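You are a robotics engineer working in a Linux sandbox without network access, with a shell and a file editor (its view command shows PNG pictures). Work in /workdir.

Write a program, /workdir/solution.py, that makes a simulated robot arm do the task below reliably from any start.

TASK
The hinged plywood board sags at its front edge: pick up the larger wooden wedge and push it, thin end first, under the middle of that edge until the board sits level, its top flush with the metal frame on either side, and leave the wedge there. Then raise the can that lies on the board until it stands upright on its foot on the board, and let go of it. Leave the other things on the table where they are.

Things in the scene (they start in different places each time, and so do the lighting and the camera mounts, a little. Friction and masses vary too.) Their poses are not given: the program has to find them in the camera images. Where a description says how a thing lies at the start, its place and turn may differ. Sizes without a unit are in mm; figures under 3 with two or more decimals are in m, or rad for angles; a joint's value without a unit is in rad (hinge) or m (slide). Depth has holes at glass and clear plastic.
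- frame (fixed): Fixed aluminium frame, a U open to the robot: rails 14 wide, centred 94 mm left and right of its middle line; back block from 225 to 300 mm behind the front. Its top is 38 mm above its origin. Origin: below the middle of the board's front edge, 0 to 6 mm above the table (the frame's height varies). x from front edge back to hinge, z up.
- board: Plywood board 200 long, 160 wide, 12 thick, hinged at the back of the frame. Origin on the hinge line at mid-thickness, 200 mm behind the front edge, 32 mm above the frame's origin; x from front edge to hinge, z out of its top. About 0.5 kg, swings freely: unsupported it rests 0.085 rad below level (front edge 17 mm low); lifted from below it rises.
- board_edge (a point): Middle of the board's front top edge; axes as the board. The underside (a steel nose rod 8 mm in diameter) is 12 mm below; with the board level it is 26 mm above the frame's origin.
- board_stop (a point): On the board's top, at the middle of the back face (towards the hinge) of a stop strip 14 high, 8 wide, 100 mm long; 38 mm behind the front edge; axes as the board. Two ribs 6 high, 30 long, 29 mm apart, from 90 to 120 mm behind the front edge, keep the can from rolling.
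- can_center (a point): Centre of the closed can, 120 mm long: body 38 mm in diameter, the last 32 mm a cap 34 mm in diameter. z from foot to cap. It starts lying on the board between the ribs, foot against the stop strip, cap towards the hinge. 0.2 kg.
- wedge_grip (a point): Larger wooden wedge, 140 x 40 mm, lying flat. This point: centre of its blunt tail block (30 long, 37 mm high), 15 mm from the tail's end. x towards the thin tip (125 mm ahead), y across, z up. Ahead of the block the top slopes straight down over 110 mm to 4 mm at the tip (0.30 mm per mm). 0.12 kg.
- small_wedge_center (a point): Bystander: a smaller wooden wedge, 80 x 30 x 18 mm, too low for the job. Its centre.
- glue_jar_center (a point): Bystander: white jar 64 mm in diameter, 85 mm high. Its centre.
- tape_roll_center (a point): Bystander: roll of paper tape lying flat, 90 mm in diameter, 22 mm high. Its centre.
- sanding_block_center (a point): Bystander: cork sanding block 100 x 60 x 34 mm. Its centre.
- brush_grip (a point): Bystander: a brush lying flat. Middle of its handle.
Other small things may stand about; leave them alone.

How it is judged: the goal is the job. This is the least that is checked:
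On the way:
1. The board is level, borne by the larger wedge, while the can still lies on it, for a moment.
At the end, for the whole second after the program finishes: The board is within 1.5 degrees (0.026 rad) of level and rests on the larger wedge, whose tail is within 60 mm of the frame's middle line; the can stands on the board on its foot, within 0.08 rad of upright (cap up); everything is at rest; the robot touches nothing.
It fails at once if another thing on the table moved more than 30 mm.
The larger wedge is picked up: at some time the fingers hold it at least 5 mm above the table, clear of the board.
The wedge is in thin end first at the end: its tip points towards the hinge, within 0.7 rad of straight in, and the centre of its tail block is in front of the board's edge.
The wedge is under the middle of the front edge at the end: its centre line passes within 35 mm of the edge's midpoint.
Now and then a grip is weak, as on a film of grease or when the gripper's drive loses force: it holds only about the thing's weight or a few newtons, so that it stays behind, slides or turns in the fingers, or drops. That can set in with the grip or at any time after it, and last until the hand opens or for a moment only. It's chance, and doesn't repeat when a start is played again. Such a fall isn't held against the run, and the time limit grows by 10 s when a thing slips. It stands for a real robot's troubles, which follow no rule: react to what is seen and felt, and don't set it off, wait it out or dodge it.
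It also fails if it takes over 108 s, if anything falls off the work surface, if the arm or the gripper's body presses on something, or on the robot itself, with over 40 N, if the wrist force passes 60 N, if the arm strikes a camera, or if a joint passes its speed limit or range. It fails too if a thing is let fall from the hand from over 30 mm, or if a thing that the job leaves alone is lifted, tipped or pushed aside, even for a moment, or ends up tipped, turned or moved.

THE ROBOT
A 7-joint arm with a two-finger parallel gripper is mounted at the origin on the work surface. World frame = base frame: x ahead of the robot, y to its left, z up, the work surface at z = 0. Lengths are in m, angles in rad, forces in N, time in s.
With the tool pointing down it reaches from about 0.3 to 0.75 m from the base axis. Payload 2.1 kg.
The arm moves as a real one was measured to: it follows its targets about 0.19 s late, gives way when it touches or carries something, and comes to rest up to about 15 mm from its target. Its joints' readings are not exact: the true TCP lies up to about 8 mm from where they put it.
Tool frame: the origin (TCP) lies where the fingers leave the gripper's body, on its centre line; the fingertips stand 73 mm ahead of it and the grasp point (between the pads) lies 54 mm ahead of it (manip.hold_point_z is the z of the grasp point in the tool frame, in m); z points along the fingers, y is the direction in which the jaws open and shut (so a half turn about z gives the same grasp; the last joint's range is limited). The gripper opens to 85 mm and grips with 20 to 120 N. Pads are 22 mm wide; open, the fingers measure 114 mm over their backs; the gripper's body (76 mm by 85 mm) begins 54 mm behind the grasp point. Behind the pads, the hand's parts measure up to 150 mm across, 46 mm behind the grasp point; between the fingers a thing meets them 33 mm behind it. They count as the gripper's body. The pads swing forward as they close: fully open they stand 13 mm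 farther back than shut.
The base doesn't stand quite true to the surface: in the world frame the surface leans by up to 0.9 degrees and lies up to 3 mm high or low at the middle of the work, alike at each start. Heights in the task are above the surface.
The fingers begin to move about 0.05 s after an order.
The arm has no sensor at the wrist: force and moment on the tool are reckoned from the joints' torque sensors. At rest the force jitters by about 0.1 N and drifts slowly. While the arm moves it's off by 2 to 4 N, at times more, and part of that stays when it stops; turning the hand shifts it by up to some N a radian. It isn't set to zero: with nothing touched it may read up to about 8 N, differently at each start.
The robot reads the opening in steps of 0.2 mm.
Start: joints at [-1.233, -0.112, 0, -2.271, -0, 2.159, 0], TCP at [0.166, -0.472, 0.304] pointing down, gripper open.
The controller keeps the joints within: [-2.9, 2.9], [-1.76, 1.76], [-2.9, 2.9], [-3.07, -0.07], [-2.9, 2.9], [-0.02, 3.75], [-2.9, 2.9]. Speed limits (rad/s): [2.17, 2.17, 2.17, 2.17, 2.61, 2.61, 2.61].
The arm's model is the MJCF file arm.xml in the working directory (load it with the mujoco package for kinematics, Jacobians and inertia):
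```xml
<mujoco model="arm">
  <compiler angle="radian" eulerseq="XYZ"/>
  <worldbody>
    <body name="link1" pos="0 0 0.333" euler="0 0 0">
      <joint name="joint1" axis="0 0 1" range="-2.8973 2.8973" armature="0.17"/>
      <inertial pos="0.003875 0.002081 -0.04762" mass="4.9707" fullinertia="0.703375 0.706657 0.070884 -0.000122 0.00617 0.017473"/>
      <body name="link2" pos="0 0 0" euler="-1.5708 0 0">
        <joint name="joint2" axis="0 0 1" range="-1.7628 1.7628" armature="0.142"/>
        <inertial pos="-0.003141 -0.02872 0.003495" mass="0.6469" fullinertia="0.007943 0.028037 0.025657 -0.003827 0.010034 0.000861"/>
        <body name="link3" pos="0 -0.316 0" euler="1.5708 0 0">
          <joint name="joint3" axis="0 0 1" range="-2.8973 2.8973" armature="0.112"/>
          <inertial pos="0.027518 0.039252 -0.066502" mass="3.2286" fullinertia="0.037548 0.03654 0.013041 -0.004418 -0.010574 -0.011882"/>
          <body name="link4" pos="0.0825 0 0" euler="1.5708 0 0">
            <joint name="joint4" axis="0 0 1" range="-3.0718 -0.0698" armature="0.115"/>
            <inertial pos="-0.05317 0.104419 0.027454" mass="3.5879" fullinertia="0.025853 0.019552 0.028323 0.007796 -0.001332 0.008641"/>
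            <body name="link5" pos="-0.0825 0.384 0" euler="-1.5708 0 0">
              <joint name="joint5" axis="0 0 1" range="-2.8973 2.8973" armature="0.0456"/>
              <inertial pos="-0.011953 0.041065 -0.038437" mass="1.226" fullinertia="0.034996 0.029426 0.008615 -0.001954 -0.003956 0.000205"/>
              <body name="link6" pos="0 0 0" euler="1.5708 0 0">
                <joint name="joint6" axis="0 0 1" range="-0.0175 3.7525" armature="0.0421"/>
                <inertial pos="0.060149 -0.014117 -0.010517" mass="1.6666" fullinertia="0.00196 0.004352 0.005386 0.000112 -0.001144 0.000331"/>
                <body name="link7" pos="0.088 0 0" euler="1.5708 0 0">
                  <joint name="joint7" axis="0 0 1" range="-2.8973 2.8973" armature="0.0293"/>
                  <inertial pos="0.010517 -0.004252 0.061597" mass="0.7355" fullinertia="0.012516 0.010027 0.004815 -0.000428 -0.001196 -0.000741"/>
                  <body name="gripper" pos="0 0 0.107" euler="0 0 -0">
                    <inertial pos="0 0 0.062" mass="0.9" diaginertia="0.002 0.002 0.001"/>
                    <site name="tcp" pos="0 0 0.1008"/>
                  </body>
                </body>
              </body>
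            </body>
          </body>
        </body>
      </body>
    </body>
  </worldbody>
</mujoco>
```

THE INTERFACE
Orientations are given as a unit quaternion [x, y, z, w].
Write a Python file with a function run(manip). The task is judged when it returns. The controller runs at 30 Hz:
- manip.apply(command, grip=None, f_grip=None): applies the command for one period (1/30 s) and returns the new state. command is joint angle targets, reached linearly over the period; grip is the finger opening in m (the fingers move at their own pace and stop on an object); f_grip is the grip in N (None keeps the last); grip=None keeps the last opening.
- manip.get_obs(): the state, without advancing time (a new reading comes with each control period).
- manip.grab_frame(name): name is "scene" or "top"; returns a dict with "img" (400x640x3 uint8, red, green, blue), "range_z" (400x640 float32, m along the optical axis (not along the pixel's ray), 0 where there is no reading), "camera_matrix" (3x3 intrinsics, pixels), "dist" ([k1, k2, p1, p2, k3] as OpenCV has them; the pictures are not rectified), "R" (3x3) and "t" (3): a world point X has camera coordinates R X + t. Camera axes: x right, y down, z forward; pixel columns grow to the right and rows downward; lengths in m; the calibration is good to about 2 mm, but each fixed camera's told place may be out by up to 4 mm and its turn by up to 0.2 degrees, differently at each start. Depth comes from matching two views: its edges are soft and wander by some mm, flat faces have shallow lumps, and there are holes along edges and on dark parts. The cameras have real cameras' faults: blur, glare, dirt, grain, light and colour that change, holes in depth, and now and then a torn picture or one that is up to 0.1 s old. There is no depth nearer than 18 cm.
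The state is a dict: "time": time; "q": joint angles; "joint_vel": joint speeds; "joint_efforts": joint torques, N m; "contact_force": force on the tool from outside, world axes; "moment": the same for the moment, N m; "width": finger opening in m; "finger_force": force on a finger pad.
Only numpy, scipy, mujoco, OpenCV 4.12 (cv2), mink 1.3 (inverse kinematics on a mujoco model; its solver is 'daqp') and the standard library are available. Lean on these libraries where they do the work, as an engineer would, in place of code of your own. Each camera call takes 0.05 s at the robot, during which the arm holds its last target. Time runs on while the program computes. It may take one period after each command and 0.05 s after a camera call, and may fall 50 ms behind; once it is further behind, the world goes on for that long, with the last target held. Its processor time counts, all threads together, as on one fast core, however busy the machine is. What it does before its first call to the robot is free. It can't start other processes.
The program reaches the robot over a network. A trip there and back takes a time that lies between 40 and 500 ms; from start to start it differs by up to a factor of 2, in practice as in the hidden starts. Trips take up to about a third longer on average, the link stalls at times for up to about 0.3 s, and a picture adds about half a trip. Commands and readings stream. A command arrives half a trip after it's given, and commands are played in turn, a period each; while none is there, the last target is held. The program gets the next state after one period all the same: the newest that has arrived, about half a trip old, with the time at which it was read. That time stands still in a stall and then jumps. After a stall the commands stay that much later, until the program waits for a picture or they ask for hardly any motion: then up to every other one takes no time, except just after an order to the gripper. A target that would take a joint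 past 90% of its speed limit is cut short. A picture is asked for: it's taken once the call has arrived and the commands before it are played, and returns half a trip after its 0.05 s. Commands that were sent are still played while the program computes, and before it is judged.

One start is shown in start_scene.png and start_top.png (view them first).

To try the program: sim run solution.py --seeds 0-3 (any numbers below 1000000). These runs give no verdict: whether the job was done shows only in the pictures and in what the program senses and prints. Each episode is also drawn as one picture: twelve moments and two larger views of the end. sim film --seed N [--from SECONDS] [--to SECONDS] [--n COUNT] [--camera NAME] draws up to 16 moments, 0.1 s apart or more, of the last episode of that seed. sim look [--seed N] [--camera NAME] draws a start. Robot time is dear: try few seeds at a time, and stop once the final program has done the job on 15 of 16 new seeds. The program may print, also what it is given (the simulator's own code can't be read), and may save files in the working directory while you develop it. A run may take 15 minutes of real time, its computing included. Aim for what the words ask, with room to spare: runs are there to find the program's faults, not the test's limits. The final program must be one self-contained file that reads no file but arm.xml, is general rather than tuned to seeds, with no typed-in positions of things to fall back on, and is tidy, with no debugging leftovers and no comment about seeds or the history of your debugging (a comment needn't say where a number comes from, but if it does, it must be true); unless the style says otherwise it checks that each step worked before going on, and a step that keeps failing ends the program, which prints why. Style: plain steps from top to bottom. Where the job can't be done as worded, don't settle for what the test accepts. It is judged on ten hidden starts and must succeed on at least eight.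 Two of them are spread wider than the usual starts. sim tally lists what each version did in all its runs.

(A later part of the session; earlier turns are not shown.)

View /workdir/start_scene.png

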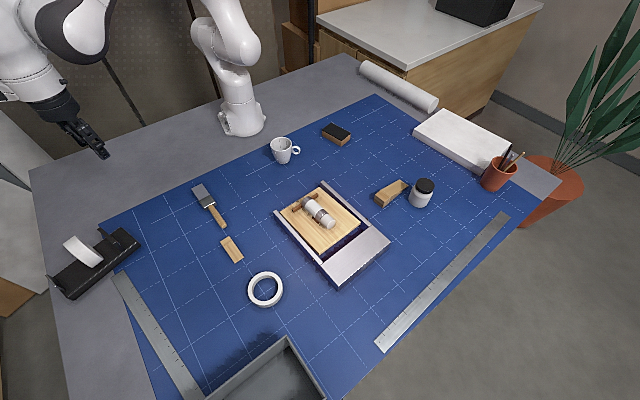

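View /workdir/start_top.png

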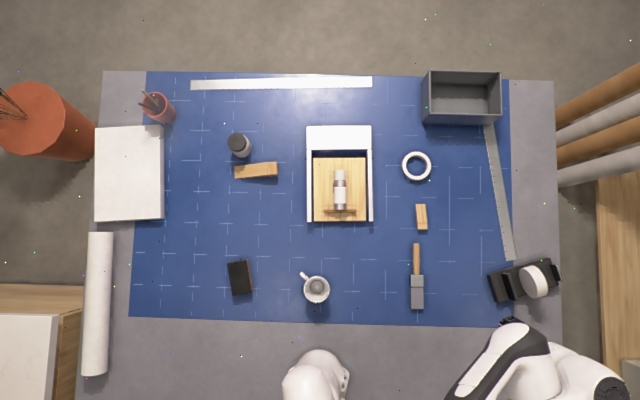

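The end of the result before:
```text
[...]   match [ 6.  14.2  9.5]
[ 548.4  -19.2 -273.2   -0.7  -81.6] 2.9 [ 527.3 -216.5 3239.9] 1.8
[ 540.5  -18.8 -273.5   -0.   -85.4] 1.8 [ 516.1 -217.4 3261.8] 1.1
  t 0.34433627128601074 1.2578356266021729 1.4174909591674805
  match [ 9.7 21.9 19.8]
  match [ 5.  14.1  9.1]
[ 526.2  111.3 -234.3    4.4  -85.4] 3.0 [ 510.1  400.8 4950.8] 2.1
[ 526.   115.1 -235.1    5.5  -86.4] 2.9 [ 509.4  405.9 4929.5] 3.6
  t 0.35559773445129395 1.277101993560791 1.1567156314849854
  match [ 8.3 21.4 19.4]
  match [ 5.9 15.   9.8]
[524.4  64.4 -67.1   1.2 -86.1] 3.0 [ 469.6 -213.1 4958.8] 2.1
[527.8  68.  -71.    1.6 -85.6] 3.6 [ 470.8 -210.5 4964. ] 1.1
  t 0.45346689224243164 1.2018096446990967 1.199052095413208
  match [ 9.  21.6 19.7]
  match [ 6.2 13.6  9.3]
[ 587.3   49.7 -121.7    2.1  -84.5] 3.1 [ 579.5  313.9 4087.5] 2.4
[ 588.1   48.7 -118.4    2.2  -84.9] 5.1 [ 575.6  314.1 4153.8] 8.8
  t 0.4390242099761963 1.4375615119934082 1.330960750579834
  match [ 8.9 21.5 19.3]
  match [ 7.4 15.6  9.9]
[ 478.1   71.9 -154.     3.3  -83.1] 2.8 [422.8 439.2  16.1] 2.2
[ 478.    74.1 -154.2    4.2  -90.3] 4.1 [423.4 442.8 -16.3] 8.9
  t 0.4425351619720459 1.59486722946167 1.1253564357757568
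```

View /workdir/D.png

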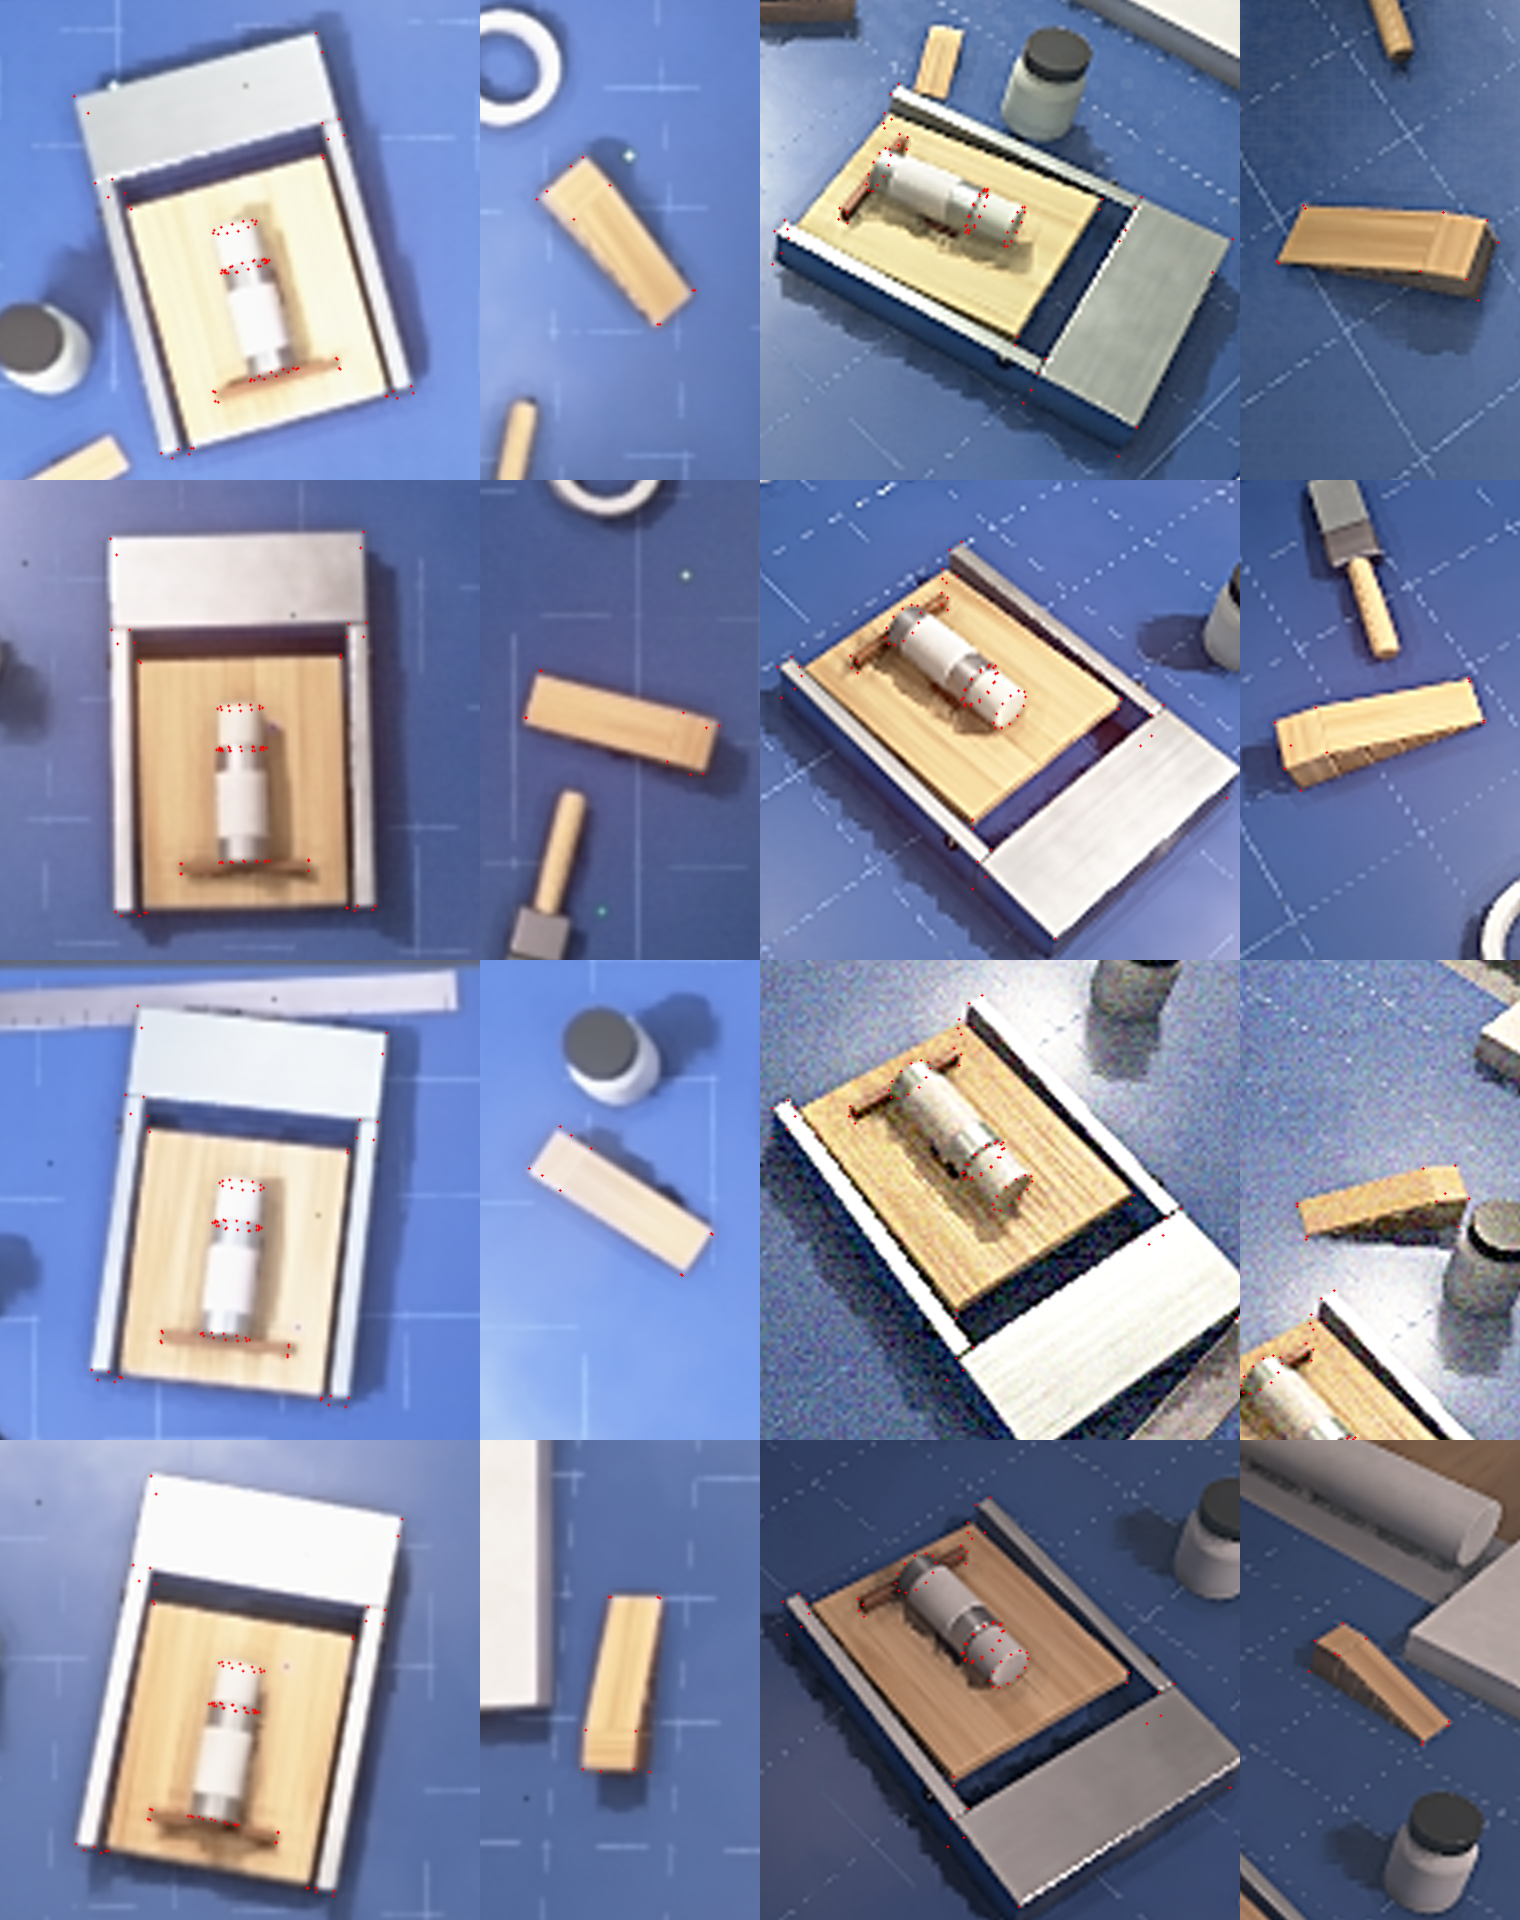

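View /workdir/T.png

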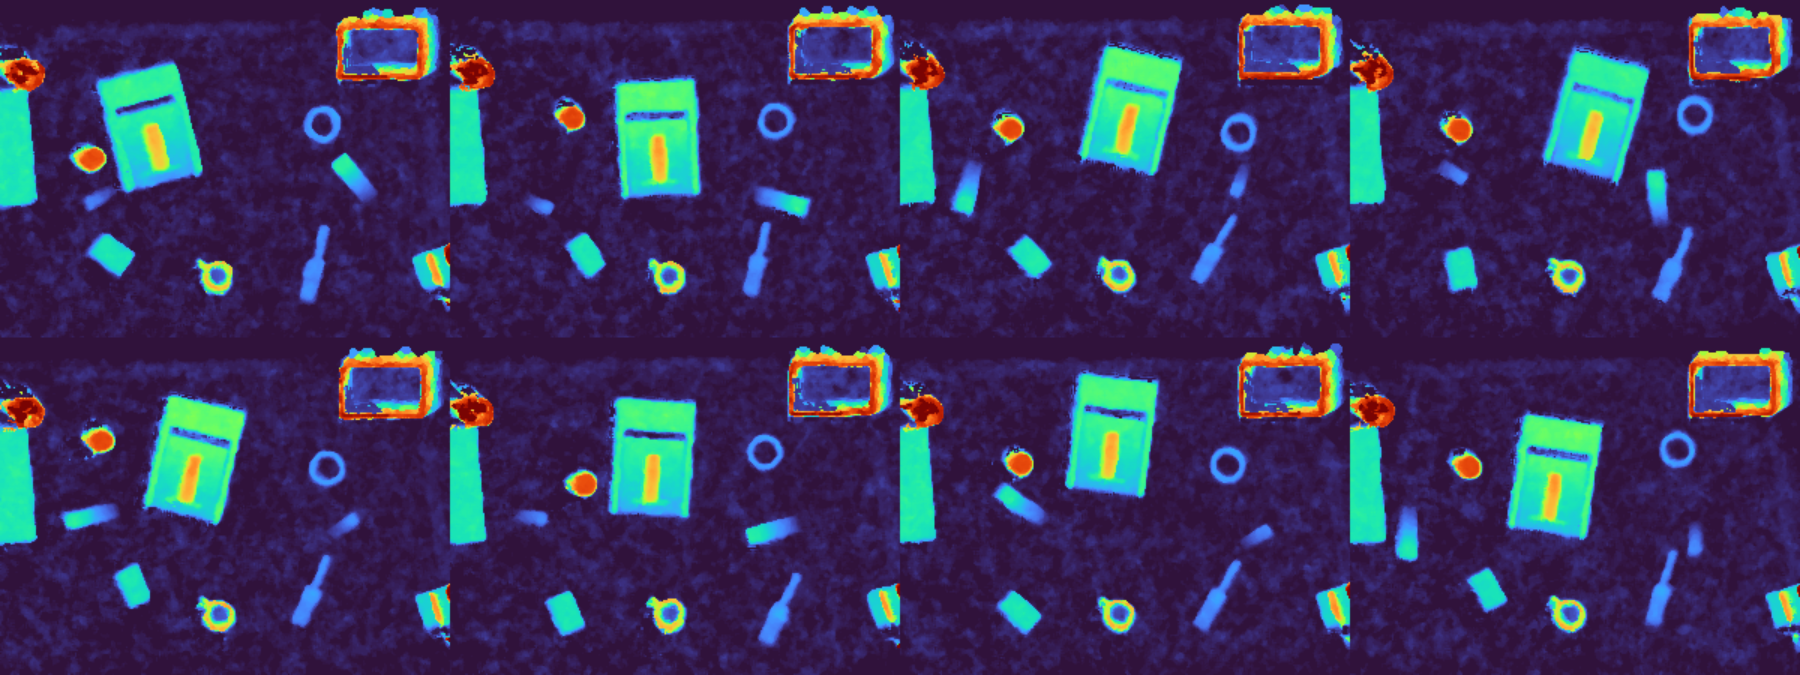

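```bash
cd /workdir; cat > idn.py <<'E'
import numpy as np, mujoco, mink, pickle
from scipy.spatial.transform import Rotation as Rot
m=mujoco.MjModel.from_xml_path('arm.xml');cf=mink.Configuration(m)
ft=mink.FrameTask('tcp','site',1,.3);pt=mink.PostureTask(m,1e-3)
def ik(p,R,q):
    cf.update(q);pt.set_target(q);ft.set_target(mink.SE3.from_rotation_and_translation(mink.SO3.from_matrix(R),np.array(p)))
    for i in range(40): cf.integrate_inplace(mink.solve_ik(cf,[ft,pt],1,'daqp',1e-3),1)
    return cf.q.copy()
D=np.diag([1.,-1,-1])
q0=np.array([-1.233,-0.112,0,-2.271,0,2.159,0]);qn=np.array([0,-0.112,0,-2.271,0,2.159,0])
W=[((.38,.05,.25),2.5,1.5),((.55,.05,.25),1.5,1.5),((.55,.25,.25),1.5,1.5),((.38,.05,.25),1.5,1.5),((.38,.05,.10),1.5,1.5)]
W+=[((.38+.003*i,.05,.10),.2,.8) for i in(1,2,3,4,5,4,3,2,1,0)]+[((.38,.05,.058),4,1),((.40,.05,.058),2,1),((.40,.05,.10),4,1)]
Q=[ik(w[0],D,qn) for w in W]
def run(manip):
    L=[];q=q0
    for w,q1 in zip(W,Q):
        n=int(w[1]*30)
        for i in range(1,n+int(w[2]*30)+1):
            s=min(i/n,1)
            if w[1]<4 : s=s**3*(10-15*s+6*s*s)
            c=q+(q1-q)*s;o=manip.apply(c,0.0,40);L.append((c,o))
            if o['contact_force'][2]>25: q1=c;break
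        q=q1
    pickle.dump(L,open('data/idn.pkl','wb'))
E
sim run idn.py --seeds 1; cat > an2.py <<'E'
import pickle,numpy as np,mujoco
np.set_printoptions(precision=1,suppress=True,linewidth=200,floatmode='fixed')
m=mujoco.MjModel.from_xml_path('arm.xml');d=mujoco.MjData(m)
def fk(q): d.qpos[:]=q;mujoco.mj_kinematics(m,d);return d.site_xpos[0]*1e3
L=pickle.load(open('data/idn.pkl','rb'))
for i,(c,o) in list(enumerate(L))[::8]: print(i,'%.2f'%(o['time']-i/30),fk(c),fk(o['q'])-fk(c),(o['q']-c)*1e3,o['contact_force'],'%.1f %.1f'%(o['width']*1e3,o['finger_force']))
E
python an2.py
```

```text
seed 1: ran (40.59 s)
  peaks (forces smoothed over 0.04 s; joint_speed as a share of its limit): {'wrist_N': 25.98, 'joint_speed': 0.45}
seed 1 drawn, picture: /workdir/pics/film_9_1.png
1 run
0 0.00 [ 165.7 -471.6  304.0] [ 0.1 -0.4  0.4] [-0.0  0.2  0.0  1.0  0.0  0.3 -0.0] [-0.4 -2.5 -0.5] 85.5 0.0
8 -0.05 [ 174.4 -466.8  303.4] [-8.5 -5.2  1.0] [-18.6   4.2  -0.9   7.1  -0.5  -1.9  -1.5] [-0.4 -2.5 -0.5] 76.5 0.0
16 -0.06 [ 212.8 -442.4  300.5] [-44.8 -28.9   3.9] [-100.2   22.5   -5.2   35.6   -2.8  -12.1   -8.4] [-1.2 -2.0 -0.3] 38.7 0.0
24 -0.05 [ 279.0 -385.9  294.5] [-88.3 -75.3   8.3] [-221.4   58.4  -11.0   87.9   -7.2  -32.0  -22.0] [-2.7 -2.1 -1.7] 0.2 0.0
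32 -0.06 [ 348.4 -293.6  285.6] [-101.9 -132.3    9.6] [-329.6  104.6  -14.0  144.2  -13.3  -58.0  -37.7] [-1.7 -3.7 -0.2] 0.0 0.0
40 -0.06 [ 393.2 -180.0  274.9] [ -69.3 -171.2   12.0] [-381.6  131.1  -12.3  176.0  -20.1  -69.1  -35.1] [ 1.3 -1.8 -0.6] 0.0 0.0
48 -0.06 [404.2 -73.6 264.3] [ -16.7 -168.6   12.8] [-367.1  134.8   -8.6  177.3  -26.4  -68.9  -25.2] [ 3.6 -0.5 -0.2] 0.0 0.0
56 -0.07 [394.5   2.0 256.0] [  19.9 -134.2   11.1] [-306.3  122.8   -5.4  156.2  -27.5  -61.3  -16.7] [ 0.6  1.6 -0.9] 0.0 0.0
64 -0.05 [383.5  40.4 251.2] [ 27.0 -69.3   5.5] [-171.1   88.1   -1.6  103.8  -25.6  -43.7   -7.2] [ 1.5  1.9 -2.2] 0.0 0.0
72 -0.05 [380.0  49.9 250.0] [ 15.5 -24.4   0.5] [-61.9  55.8  -0.9  58.2 -24.4 -28.7  -3.2] [ 2.0  2.9 -1.6] 0.0 0.0
80 -0.04 [380.0  50.0 250.0] [ 6.6 -4.8 -1.8] [ -9.2  36.0  -0.9  32.6 -24.2 -20.5  -3.1] [ 0.9  3.0 -1.4] 0.0 0.0
88 -0.06 [380.0  50.0 250.0] [ 5.4 -3.7 -1.8] [ -5.8  31.8  -0.9  28.4 -24.2 -19.1  -3.1] [ 0.8  2.8 -1.6] 0.0 0.0
96 -0.05 [380.0  50.0 250.0] [ 5.4 -3.7 -1.8] [ -5.8  31.7  -0.9  28.4 -24.2 -18.9  -3.1] [ 0.6  2.7 -1.5] 0.0 0.0
104 -0.05 [380.0  50.0 250.0] [ 5.4 -3.7 -1.8] [ -5.8  31.8  -0.9  28.4 -24.2 -18.9  -3.1] [ 0.6  2.8 -1.6] 0.0 0.0
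112 -0.05 [380.0  50.0 250.0] [ 5.4 -3.7 -1.8] [ -5.8  31.8  -0.9  28.4 -24.2 -18.9  -3.1] [ 0.7  2.8 -1.6] 0.0 0.0
120 -0.05 [380.0  50.0 250.0] [ 5.4 -3.7 -1.8] [ -5.8  31.7  -0.9  28.3 -24.2 -18.9  -3.1] [ 0.6  2.8 -1.6] 0.0 0.0
128 -0.06 [389.9  50.6 252.2] [-4.5 -4.3 -4.0] [ -4.4   3.0   0.1  -3.4 -21.8 -15.9  -2.5] [ 0.6  2.8 -1.7] 0.0 0.0
136 -0.06 [428.1  52.4 258.0] [-42.0  -6.0  -9.5] [   0.8 -107.0    4.1 -124.9  -12.7   -1.3   -0.5] [-0.2  2.2 -2.0] 0.0 0.0
144 -0.04 [483.7  52.9 259.4] [-84.0  -4.4  -2.6] [   8.5 -249.3    9.8 -266.4    0.5   19.6    2.5] [-0.6  2.4 -0.1] 0.0 0.0
152 -0.06 [530.0  51.3 254.2] [-88.8   2.0  12.7] [  15.0 -282.6   10.3 -293.5   11.8   34.1    5.1] [ 0.4  1.4 -0.1] 0.0 0.0
160 -0.05 [549.0  50.1 250.2] [-51.3   4.5  13.2] [  12.3 -172.1    3.9 -184.4   16.5   40.2    6.2] [ 1.1  2.7 -0.5] 0.0 0.0
168 -0.04 [550.0  50.0 250.0] [-13.7   3.7   1.5] [  6.7 -47.6  -0.6 -63.4  16.8  36.5   6.2] [ 1.6  2.0 -0.3] 0.0 0.0
176 -0.06 [550.0  50.0 250.0] [-2.8  3.9 -2.9] [  5.9  -8.9  -1.4 -24.1  16.8  30.1   6.2] [-0.0  1.0  0.2] 0.0 0.0
184 -0.04 [550.0  50.0 250.0] [-1.8  4.0 -2.1] [  5.9  -7.2  -1.4 -19.3  16.8  26.7   6.2] [-0.6  1.5  0.2] 0.0 0.0
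192 -0.04 [550.0  50.0 250.0] [-1.8  4.0 -2.0] [  5.8  -7.3  -1.4 -19.3  16.8  26.5   6.2] [-0.9  1.6  0.1] 0.0 0.0
200 -0.05 [550.0  50.0 250.0] [-1.8  4.0 -2.1] [  5.8  -7.2  -1.4 -19.3  16.8  26.5   6.2] [-0.9  1.5  0.1] 0.0 0.0
208 -0.05 [550.0  50.0 250.0] [-1.8  4.0 -2.1] [  5.9  -7.2  -1.4 -19.3  16.8  26.5   6.2] [-0.8  1.7  0.1] 0.0 0.0
216 -0.06 [551.0  55.6 250.0] [-2.8 -1.6 -2.1] [  0.9 -11.6  -6.7 -25.1  18.7  28.2  -4.9] [-0.8  1.5  0.2] 0.0 0.0
224 -0.05 [556.0  90.6 250.0] [ -7.7 -36.6  -1.8] [-29.2 -38.6 -39.3 -60.6  30.4  38.1 -73.4] [-1.1  1.2  0.1] 0.0 0.0
232 -0.06 [559.2 152.6 249.8] [ -8.8 -84.7  -0.4] [ -74.3  -77.4  -78.2 -108.8   50.5   50.4 -182.0] [ 1.8 -0.1 -0.2] 0.0 0.0
240 -0.05 [555.4 213.7 249.8] [ -1.8 -91.5   0.4] [ -78.5  -89.1  -82.6 -122.7   57.8   54.4 -201.1] [ 2.9 -0.7  0.7] 0.0 0.0
248 -0.04 [550.7 246.1 250.0] [  0.6 -54.5   0.0] [ -44.8  -64.6  -50.8  -91.0   46.4   46.0 -132.8] [ 1.6  3.2 -1.3] 0.0 0.0
256 -0.07 [550.0 250.0 250.0] [ -3.2 -15.2  -0.5] [-10.9 -32.9 -17.4 -50.3  33.1  34.4 -58.9] [ 0.1  2.5 -0.2] 0.0 0.0
264 -0.05 [550.0 250.0 250.0] [-3.6 -0.8 -1.1] [  0.4 -15.4  -5.2 -28.1  27.4  27.5 -30.0] [ 0.5  1.6 -0.0] 0.0 0.0
272 -0.04 [550.0 250.0 250.0] [-2.8 -0.5 -1.2] [  0.4 -12.8  -5.2 -24.6  27.3  26.1 -29.1] [0.2 1.5 0.0] 0.0 0.0
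280 -0.06 [550.0 250.0 250.0] [-2.8 -0.5 -1.2] [  0.4 -12.8  -5.2 -24.4  27.2  25.9 -29.0] [0.2 1.7 0.0] 0.0 0.0
288 -0.06 [550.0 250.0 250.0] [-2.8 -0.5 -1.2] [  0.4 -12.8  -5.2 -24.4  27.2  25.8 -29.0] [0.3 1.8 0.2] 0.0 0.0
296 -0.07 [550.0 250.0 250.0] [-2.8 -0.5 -1.2] [  0.4 -12.8  -5.2 -24.4  27.2  25.8 -29.0] [0.1 1.8 0.5] 0.0 0.0
304 -0.04 [548.7 247.3 250.6] [-1.5  2.2 -1.8] [  2.0  -5.3  -3.3 -15.8  26.0  24.6 -24.7] [0.2 1.8 0.3] 0.0 0.0
312 -0.04 [531.6 215.3 256.8] [15.5 34.1 -8.0] [21.7 83.1 19.1 86.7 11.5  9.1 26.0] [0.3 1.8 0.4] 0.0 0.0
320 -0.07 [488.1 150.7 263.9] [ 59.6  91.2 -15.7] [ 59.9 265.6  57.7 297.2 -19.1 -26.5 132.5] [ 2.8  4.7 -1.1] 0.0 0.0
328 -0.04 [429.9  88.4 260.9] [97.9 99.3 -8.2] [ 70.3 365.1  70.6 410.3 -52.8 -61.5 183.3] [ 3.6  3.5 -0.7] 0.0 0.0
336 -0.08 [388.9  56.0 252.4] [97.7 69.0  6.1] [ 56.9 333.7  58.0 378.0 -69.3 -79.1 166.7] [ 2.2  2.3 -1.7] 0.0 0.0
344 -0.07 [380.0  50.0 250.0] [43.9 18.6  3.9] [ 20.5 158.4  15.7 170.7 -46.4 -49.9  75.6] [1.7 1.3 0.2] 0.0 0.0
352 -0.05 [380.0  50.0 250.0] [ 8.9  1.3 -1.9] [  7.3  48.6  -0.8  44.8 -32.9 -25.0  34.7] [ 1.0  0.7 -1.7] 0.0 0.0
360 -0.04 [380.0  50.0 250.0] [ 4.3  0.6 -1.5] [  7.3  29.0  -0.9  26.8 -31.2 -19.8  32.3] [ 1.8  0.9 -1.8] 0.0 0.0
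368 -0.05 [380.0  50.0 250.0] [ 4.4  0.6 -1.4] [  7.3  29.0  -0.9  26.7 -31.0 -19.2  32.2] [ 1.9  0.8 -1.8] 0.0 0.0
376 -0.05 [380.0  50.0 250.0] [ 4.4  0.6 -1.4] [  7.3  29.0  -0.9  26.7 -31.0 -19.2  32.2] [ 1.8  0.7 -1.7] 0.0 0.0
384 -0.05 [380.0  50.0 250.0] [ 4.4  0.6 -1.4] [  7.3  29.0  -0.9  26.7 -30.9 -19.1  32.2] [ 1.7  0.7 -1.7] 0.0 0.0
392 -0.04 [380.1  50.0 249.6] [ 4.3  0.6 -1.0] [  7.3  27.8  -0.9  26.9 -30.8 -20.5  32.1] [ 1.7  0.8 -1.6] 0.0 0.0
400 -0.04 [383.4  49.8 235.1] [ 1.0  0.8 13.5] [  8.2 -12.9  -1.4  34.1 -26.7 -68.1  29.0] [ 1.9  0.8 -1.5] 0.0 0.0
408 -0.06 [388.8  49.5 195.5] [-4.5  1.0 49.7] [  10.5 -122.5   -2.7   42.4  -15.6 -176.2   20.7] [2.1 1.7 0.2] 0.0 0.0
416 -0.05 [388.2  49.5 146.2] [-2.1  1.4 76.8] [  13.5 -215.5   -4.3   39.1   -1.5 -252.5   10.1] [ 2.9  2.1 -0.5] 0.0 0.0
424 -0.05 [382.6  49.8 110.9] [ 5.1  1.7 65.7] [  14.2 -195.4   -5.5   26.7    8.8 -218.1    2.3] [1.7 2.3 1.0] 0.0 0.0
432 -0.06 [380.0  50.0 100.1] [ 4.4  1.8 31.4] [  13.0  -96.5   -5.9   13.4   12.1 -112.7   -0.1] [ 0.2  1.1 -0.2] 0.0 0.0
440 -0.07 [380.0  50.0 100.0] [1.0 2.3 6.2] [ 12.8 -17.7  -5.9   9.1  12.1 -36.8  -0.1] [ 1.9  3.4 -1.0] 0.0 0.0
448 -0.05 [380.0  50.0 100.0] [0.3 2.5 0.9] [ 12.8  -0.1  -5.9   9.1  12.1 -20.7  -0.1] [ 1.6  2.8 -0.1] 0.0 0.0
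456 -0.05 [380.0  50.0 100.0] [0.4 2.5 0.9] [ 12.8  -0.1  -5.9   9.1  12.1 -20.3  -0.1] [ 1.4  2.6 -0.0] 0.0 0.0
464 -0.05 [380.0  50.0 100.0] [0.4 2.5 0.9] [ 12.8  -0.1  -5.9   9.1  12.1 -20.2  -0.1] [1.5 2.6 0.0] 0.0 0.0
472 -0.05 [380.0  50.0 100.0] [0.4 2.5 0.9] [ 12.8  -0.1  -5.9   9.1  12.1 -20.2  -0.1] [ 1.4  2.7 -0.0] 0.0 0.0
480 -0.06 [380.1  50.0 100.0] [0.3 2.5 0.9] [ 12.8  -0.3  -5.8   8.8  12.2 -20.1  -0.1] [1.4 2.6 0.0] 0.0 0.0
488 -0.05 [383.0  50.0 100.0] [-2.6  2.5  0.9] [ 13.4  -6.4  -5.2  -0.2  13.4 -17.2   0.0] [1.4 2.5 0.0] 0.0 0.0
496 -0.05 [383.0  50.0 100.0] [-2.3  2.4  1.0] [ 13.1  -6.4  -5.2  -0.2  13.4 -16.2   0.0] [ 1.2  2.3 -0.1] 0.0 0.0
504 -0.05 [383.0  50.0 100.0] [-2.3  2.3  1.0] [ 12.9  -6.4  -5.2  -0.2  13.4 -16.1  -0.0] [1.0 2.5 0.1] 0.0 0.0
512 -0.07 [384.5  50.0 100.0] [-3.8  2.3  1.0] [ 13.2  -9.6  -4.9  -4.9  14.0 -14.6   0.1] [1.0 2.5 0.1] 0.0 0.0
520 -0.07 [386.0  50.0 100.0] [-5.3  2.3  1.0] [ 13.5 -12.7  -4.6  -9.5  14.5 -13.0   0.2] [1.0 2.5 0.1] 0.0 0.0
528 -0.08 [386.0  50.0 100.0] [-4.2  2.2  1.6] [ 12.9 -12.7  -4.6  -7.6  14.5 -12.8   0.2] [ 1.2  2.2 -0.2] 0.0 0.0
536 -0.05 [386.0  50.0 100.0] [-3.9  2.2  1.7] [ 12.8 -12.7  -4.6  -7.1  14.5 -12.8   0.2] [ 0.8  2.6 -0.4] 0.0 0.0
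544 -0.06 [388.9  50.0 100.0] [-6.8  2.2  1.7] [ 13.3 -18.7  -3.9 -16.1  15.6  -9.9   0.3] [ 0.9  2.6 -0.2] 0.0 0.0
552 -0.06 [389.0  50.0 100.0] [-6.3  2.3  2.0] [ 13.2 -18.6  -3.9 -15.1  15.7  -9.8   0.3] [0.6 2.4 0.0] 0.0 0.0
560 -0.07 [389.0  50.0 100.0] [-4.0  2.4  2.3] [ 12.6 -15.3  -3.9  -9.5  15.7  -9.8   0.3] [-0.0  2.2 -0.4] 0.0 0.0
568 -0.07 [389.0  50.0 100.0] [-4.0  2.4  2.0] [ 12.5 -13.9  -3.9  -8.9  15.7  -9.8   0.3] [ 0.3  1.8 -0.3] 0.0 0.0
576 -0.04 [392.0  50.0 100.0] [-7.0  2.4  2.0] [ 13.0 -20.2  -3.2 -18.2  16.7  -6.6   0.5] [ 0.3  1.7 -0.3] 0.0 0.0
584 -0.05 [392.0  50.0 100.0] [-5.4  2.5  2.3] [ 12.8 -18.2  -3.2 -14.5  16.7  -6.6   0.5] [ 1.0  1.5 -1.0] 0.0 0.0
592 -0.05 [392.0  50.0 100.0] [-3.8  2.6  2.1] [ 12.2 -14.1  -3.2  -9.8  16.7  -6.6   0.5] [ 0.4  0.8 -0.6] 0.0 0.0
600 -0.06 [392.1  50.0 100.0] [-3.9  2.6  1.9] [ 12.3 -13.6  -3.2  -9.9  16.8  -6.5   0.5] [ 0.5  0.6 -0.8] 0.0 0.0
608 -0.06 [395.0  50.0 100.0] [-6.8  2.6  1.9] [ 12.7 -19.6  -2.5 -18.8  17.8  -3.5   0.7] [ 0.3  0.5 -0.9] 0.0 0.0
616 -0.06 [395.0  50.0 100.0] [-4.5  2.8  2.3] [ 12.3 -16.4  -2.5 -13.3  17.8  -3.5   0.7] [ 1.1  0.7 -1.6] 0.0 0.0
624 -0.05 [395.0  50.0 100.0] [-3.7  2.8  1.9] [ 11.9 -13.2  -2.5 -10.3  17.8  -3.5   0.7] [ 0.9 -0.1 -0.5] 0.0 0.0
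632 -0.06 [393.5  50.0 100.0] [-2.2  2.8  1.8] [11.7 -9.8 -2.9 -5.5 17.3 -5.1  0.6] [ 0.9 -0.1 -0.7] 0.0 0.0
640 -0.06 [392.0  50.0 100.0] [-0.7  2.8  1.8] [11.5 -6.7 -3.2 -0.9 16.7 -6.6  0.5] [ 1.0 -0.2 -0.5] 0.0 0.0
648 -0.06 [392.0  50.0 100.0] [-0.7  2.8  1.8] [11.5 -6.7 -3.2 -0.8 16.7 -6.6  0.5] [ 1.0 -0.2 -0.6] 0.0 0.0
656 -0.07 [392.0  50.0 100.0] [-0.7  2.8  1.8] [11.5 -6.7 -3.2 -0.8 16.7 -6.6  0.5] [ 1.0 -0.2 -0.6] 0.0 0.0
664 -0.04 [389.1  50.0 100.0] [2.2 2.8 1.8] [11.0 -0.6 -3.9  8.2 15.7 -9.6  0.3] [ 0.9 -0.2 -0.6] 0.0 0.0
672 -0.07 [389.0  50.0 100.0] [2.3 2.8 1.8] [11.0 -0.4 -3.9  8.5 15.7 -9.7  0.3] [ 0.9 -0.1 -0.7] 0.0 0.0
680 -0.04 [389.0  50.0 100.0] [2.3 2.8 1.8] [11.0 -0.4 -3.9  8.5 15.7 -9.8  0.3] [ 0.9 -0.2 -0.5] 0.0 0.0
688 -0.08 [389.0  50.0 100.0] [2.3 2.8 1.8] [11.0 -0.4 -3.9  8.5 15.7 -9.8  0.3] [ 1.0 -0.1 -0.4] 0.0 0.0
696 -0.06 [386.0  50.0 100.0] [5.3 2.8 1.8] [ 10.5   5.8  -4.6  17.8  14.5 -12.8   0.1] [ 1.0 -0.1 -0.4] 0.0 0.0
704 -0.04 [386.0  50.0 100.0] [4.4 2.7 1.3] [ 10.5   5.8  -4.6  16.1  14.5 -12.8   0.2] [ 1.7  0.1 -0.6] 0.0 0.0
712 -0.05 [386.0  50.0 100.0] [3.4 2.6 0.7] [ 10.5   5.8  -4.6  14.3  14.5 -12.8   0.2] [ 1.8  1.0 -0.5] 0.0 0.0
720 -0.07 [385.9  50.0 100.0] [3.5 2.6 0.7] [ 10.4   6.1  -4.6  14.6  14.5 -12.9   0.1] [ 1.9  1.0 -0.4] 0.0 0.0
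728 -0.06 [383.0  50.0 100.0] [6.4 2.6 0.7] [  9.9  12.1  -5.2  23.6  13.4 -15.9  -0.0] [ 1.9  0.9 -0.5] 0.0 0.0
736 -0.06 [383.0  50.0 100.0] [ 4.4  2.3 -0.3] [  9.9  12.1  -5.2  19.8  13.4 -15.9  -0.0] [ 1.5  1.5 -1.1] 0.0 0.0
744 -0.05 [383.0  50.0 100.0] [ 3.7  2.2 -0.7] [  9.9  12.1  -5.2  18.5  13.4 -15.9   0.0] [ 2.2  1.9 -0.8] 0.0 0.0
752 -0.05 [381.5  50.0 100.0] [ 5.2  2.2 -0.7] [  9.6  15.3  -5.5  23.2  12.7 -17.4  -0.1] [ 2.3  1.8 -0.8] 0.0 0.0
760 -0.04 [380.0  50.0 100.0] [ 6.6  2.2 -0.8] [  9.2  18.4  -5.9  27.6  12.1 -18.9  -0.1] [ 2.6  1.9 -0.6] 0.0 0.0
768 -0.08 [380.0  50.0 100.0] [ 4.4  1.9 -2.0] [  9.3  18.4  -5.9  23.5  12.1 -18.9  -0.1] [ 2.1  2.0 -1.1] 0.0 0.0
776 -0.05 [380.0  50.0 100.0] [ 4.0  1.9 -2.1] [  9.2  18.4  -5.9  22.8  12.1 -18.9  -0.1] [ 2.4  2.0 -1.1] 0.0 0.0
784 -0.05 [380.1  50.0  98.3] [ 3.9  1.9 -0.4] [  8.4  12.0  -4.7  22.0  13.6 -24.4  -1.2] [ 2.5  1.9 -1.1] 0.0 0.0
792 -0.05 [380.3  50.0  95.5] [3.7 1.8 2.3] [  7.1   1.7  -2.8  20.4  15.9 -32.9  -2.9] [ 2.6  2.0 -1.1] 0.0 0.0
800 -0.05 [380.4  50.0  92.7] [3.0 1.8 4.7] [  5.8  -8.6  -0.9  16.2  18.3 -37.0  -4.6] [ 2.6  1.7 -1.2] 0.0 0.0
808 -0.13 [380.6  50.1  90.0] [2.5 1.7 7.1] [  4.5 -18.7   1.0  12.5  20.6 -41.7  -6.3] [ 2.4  1.3 -0.7] 0.0 0.0
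816 -0.05 [380.7  50.1  87.2] [2.0 1.7 7.2] [  3.2 -20.6   2.9  10.1  23.0 -40.2  -8.0] [ 2.2  0.7 -1.2] 0.0 0.0
824 -0.05 [380.7  50.1  84.4] [1.7 1.8 7.7] [  1.8 -22.9   4.7   8.7  25.3 -40.9  -9.7] [ 1.9  1.6 -1.4] 0.0 0.0
832 -0.08 [380.8  50.1  81.6] [1.4 1.9 8.0] [  0.5 -25.0   6.6   7.4  27.7 -41.6 -11.4] [ 1.4  1.3 -1.1] 0.0 0.0
840 -0.04 [380.8  50.1  78.8] [1.0 2.0 7.6] [ -0.8 -24.4   8.5   6.0  30.0 -39.4 -13.1] [ 1.7  2.4 -0.4] 0.0 0.0
848 -0.05 [380.8  50.1  76.0] [0.7 2.1 7.7] [ -2.1 -25.5  10.4   4.7  32.4 -39.1 -14.8] [ 2.7  2.2 -1.0] 0.0 0.0
856 -0.06 [380.7  50.1  73.2] [0.4 1.9 7.8] [ -3.4 -26.7  11.4   3.3  33.8 -38.8 -16.5] [ 2.8  1.0 -0.2] 0.0 0.0
864 -0.04 [380.6  50.1  70.4] [0.1 1.5 7.6] [ -4.7 -27.0  12.0   1.9  33.9 -37.6 -18.2] [ 2.4  1.3 -1.3] 0.0 0.0
872 -0.05 [380.5  50.1  67.5] [-0.1  1.3  8.4] [ -6.1 -30.4  13.0   0.6  34.3 -39.3 -19.9] [-0.9  1.9  5.7] 0.0 3.4
880 -0.06 [380.4  50.0  64.7] [ 0.1  1.3 11.2] [ -7.4 -40.7  14.8  -0.8  35.1 -48.2 -21.6] [-0.9  2.4  6.3] 0.0 3.9
888 -0.04 [380.3  50.0  61.9] [ 0.2  1.3 14.0] [ -8.7 -51.0  16.6  -2.2  35.7 -57.0 -23.3] [-0.9  2.8  7.5] 0.0 4.5
896 -0.05 [380.1  50.0  59.1] [ 0.3  1.4 16.8] [-10.0 -61.3  18.4  -4.4  36.5 -64.1 -25.0] [-3.1  2.5 12.6] 0.0 7.1
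904 -0.05 [380.0  50.0  58.0] [ 0.3  1.4 17.8] [-10.5 -65.1  19.1  -5.8  35.9 -65.6 -25.7] [-5.3  2.4 18.7] 0.0 10.0
912 -0.06 [380.0  50.0  58.0] [ 0.2  1.4 17.8] [-10.1 -65.2  18.7  -6.6  34.7 -63.9 -25.7] [-6.7  2.8 22.4] 0.0 11.9
920 -0.06 [380.0  50.0  58.0] [ 0.2  1.4 17.8] [ -9.9 -65.3  18.5  -6.9  34.6 -63.4 -25.7] [-6.6  3.0 22.4] 0.0 11.9
928 -0.05 [380.0  50.0  58.0] [ 0.2  1.4 17.8] [ -9.9 -65.3  18.5  -6.9  34.6 -63.4 -25.7] [-6.5  2.9 22.4] 0.0 11.9
936 -0.05 [380.3  50.0  58.0] [-0.1  1.4 17.8] [ -9.8 -65.7  18.5  -7.7  34.6 -63.0 -25.6] [-6.5  3.0 22.3] 0.0 11.9
944 -0.05 [382.1  50.0  58.0] [-1.9  1.4 17.8] [ -8.9 -68.6  18.2 -13.2  34.9 -60.3 -25.3] [-6.4  2.9 22.4] 0.0 11.9
952 -0.04 [385.8  50.0  58.0] [-5.6  1.4 17.8] [ -7.0 -74.5  17.6 -24.6  35.5 -54.8 -24.6] [-6.7  3.0 22.2] 0.0 11.8
960 -0.04 [390.7  50.0  58.0] [-10.5   1.4  17.8] [ -4.6 -82.2  16.7 -39.4  36.2 -47.7 -23.8] [-6.8  3.1 22.0] 0.0 11.8
968 -0.06 [395.3  50.0  58.0] [-15.1   1.4  17.8] [ -2.3 -89.7  16.0 -53.6  36.7 -40.8 -22.9] [-8.1  3.0 21.7] 0.0 11.5
976 -0.06 [398.6  50.0  58.0] [-18.2   1.5  17.9] [ -0.7 -94.9  15.4 -63.4  36.9 -36.0 -22.3] [-9.8  2.9 21.2] 0.0 11.3
984 -0.05 [399.9  50.0  58.0] [-19.4   1.5  17.9] [ -0.1 -97.1  15.2 -67.3  36.8 -34.1 -22.1] [-11.3   2.7  20.8] 0.0 11.1
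992 -0.05 [400.0  50.0  58.0] [-19.5   1.5  17.9] [ -0.0 -97.1  15.1 -67.1  36.6 -34.8 -22.1] [-11.4   2.6  20.0] 0.0 10.6
1000 -0.05 [400.0  50.0  58.0] [-19.4   1.5  17.9] [ -0.0 -97.0  15.1 -66.5  36.5 -35.9 -22.1] [-11.6   2.7  20.0] 0.0 10.6
1008 -0.06 [400.0  50.0  58.0] [-19.4   1.5  17.9] [ -0.0 -97.0  15.1 -66.5  36.5 -36.0 -22.1] [-11.6   2.7  20.1] 0.0 10.6
1016 -0.06 [400.0  50.0  58.0] [-19.4   1.5  17.9] [ -0.0 -97.0  15.1 -66.5  36.5 -36.0 -22.1] [-11.5   2.6  20.0] 0.0 10.6
1024 -0.05 [400.1  50.0  59.8] [-19.5   1.5  16.2] [  0.5 -91.0  14.3 -65.7  35.2 -30.8 -21.1] [-11.7   2.6  20.0] 0.0 10.6
1032 -0.04 [400.3  50.0  62.6] [-19.7   1.5  13.4] [  1.4 -81.3  12.9 -63.9  33.0 -23.5 -19.6] [-11.1   2.4  18.4] 0.0 9.7
1040 -0.05 [400.4  50.0  65.4] [-19.6   1.5  10.6] [  2.3 -71.3  11.5 -60.8  30.9 -18.6 -18.0] [-10.4   2.4  16.2] 0.0 8.4
1048 -0.04 [400.5  50.0  68.2] [-19.5   1.5   7.8] [  3.2 -61.3  10.1 -57.5  28.8 -14.3 -16.5] [-9.4  2.2 13.2] 0.0 7.1
1056 -0.06 [400.6  50.0  71.0] [-19.4   1.5   5.0] [  4.1 -51.3   8.7 -54.4  26.7  -9.6 -14.9] [-8.7  2.4 11.0] 0.0 5.9
1064 -0.05 [400.7  50.0  73.9] [-19.3   1.5   2.2] [  5.0 -41.2   7.3 -51.1  24.6  -5.2 -13.4] [-8.2  2.1  8.4] 0.0 4.6
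1072 -0.05 [400.7  50.0  76.7] [-6.2  1.9  0.9] [  5.8 -13.9   2.4 -18.1  22.5   2.8 -11.8] [ 1.5  2.4 -0.7] 0.0 0.0
1080 -0.08 [400.7  50.0  79.5] [-2.8  2.1 -2.5] [  6.7   3.9   0.4  -6.9  20.4  11.2 -10.3] [0.1 2.4 0.6] 0.0 0.0
1088 -0.05 [400.7  50.0  82.3] [-2.0  2.2 -4.9] [ 7.6 13.6 -1.0 -4.3 18.3 19.5 -8.7] [-0.3  2.6  0.4] 0.0 0.0
1096 -0.05 [400.7  50.0  85.1] [-1.0  2.3 -7.2] [ 8.5 23.2 -2.4 -1.2 16.2 27.8 -7.2] [-0.2  2.2 -0.1] 0.0 0.0
1104 -0.04 [400.6  50.0  87.9] [ 0.1  2.4 -9.5] [ 9.4 32.8 -3.7  1.9 14.1 36.1 -5.6] [ 0.1  1.7 -0.4] 0.0 0.0
1112 -0.07 [400.5  50.0  90.6] [  0.9   2.5 -11.1] [10.3 39.4 -5.1  3.6 11.9 43.1 -4.1] [ 0.2  1.0 -0.1] 0.0 0.0
1120 -0.06 [400.4  50.0  93.4] [  1.5   2.4 -11.0] [11.1 40.1 -6.5  4.9  9.8 42.9 -2.5] [ 0.9  1.5 -0.8] 0.0 0.0
1128 -0.07 [400.2  50.0  96.2] [  2.0   2.3 -11.0] [12.0 40.9 -7.8  6.2  7.7 42.3 -1.0] [ 1.4  1.7 -1.2] 0.0 0.0
1136 -0.06 [400.1  50.0  99.0] [  2.5   2.2 -10.9] [12.9 41.4 -9.2  7.5  5.6 41.3  0.6] [ 1.4  1.8 -1.5] 0.0 0.0
1144 -0.05 [400.0  50.0 100.0] [ 2.9  2.1 -9.1] [13.2 35.9 -9.7  8.0  4.8 35.2  1.1] [ 1.4  2.6 -1.8] 0.0 0.0
1152 -0.04 [400.0  50.0 100.0] [ 3.2  2.0 -6.5] [13.2 28.0 -9.7  8.0  4.8 27.7  1.1] [ 2.8  1.7 -1.8] 0.0 0.0
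1160 -0.04 [400.0  50.0 100.0] [ 3.3  2.0 -6.2] [13.2 26.9 -9.7  8.0  4.8 26.7  1.1] [ 2.8  1.4 -2.0] 0.0 0.0
1168 -0.05 [400.0  50.0 100.0] [ 3.3  2.0 -6.2] [13.2 26.9 -9.7  8.0  4.8 26.6  1.1] [ 2.9  1.5 -1.9] 0.0 0.0
```

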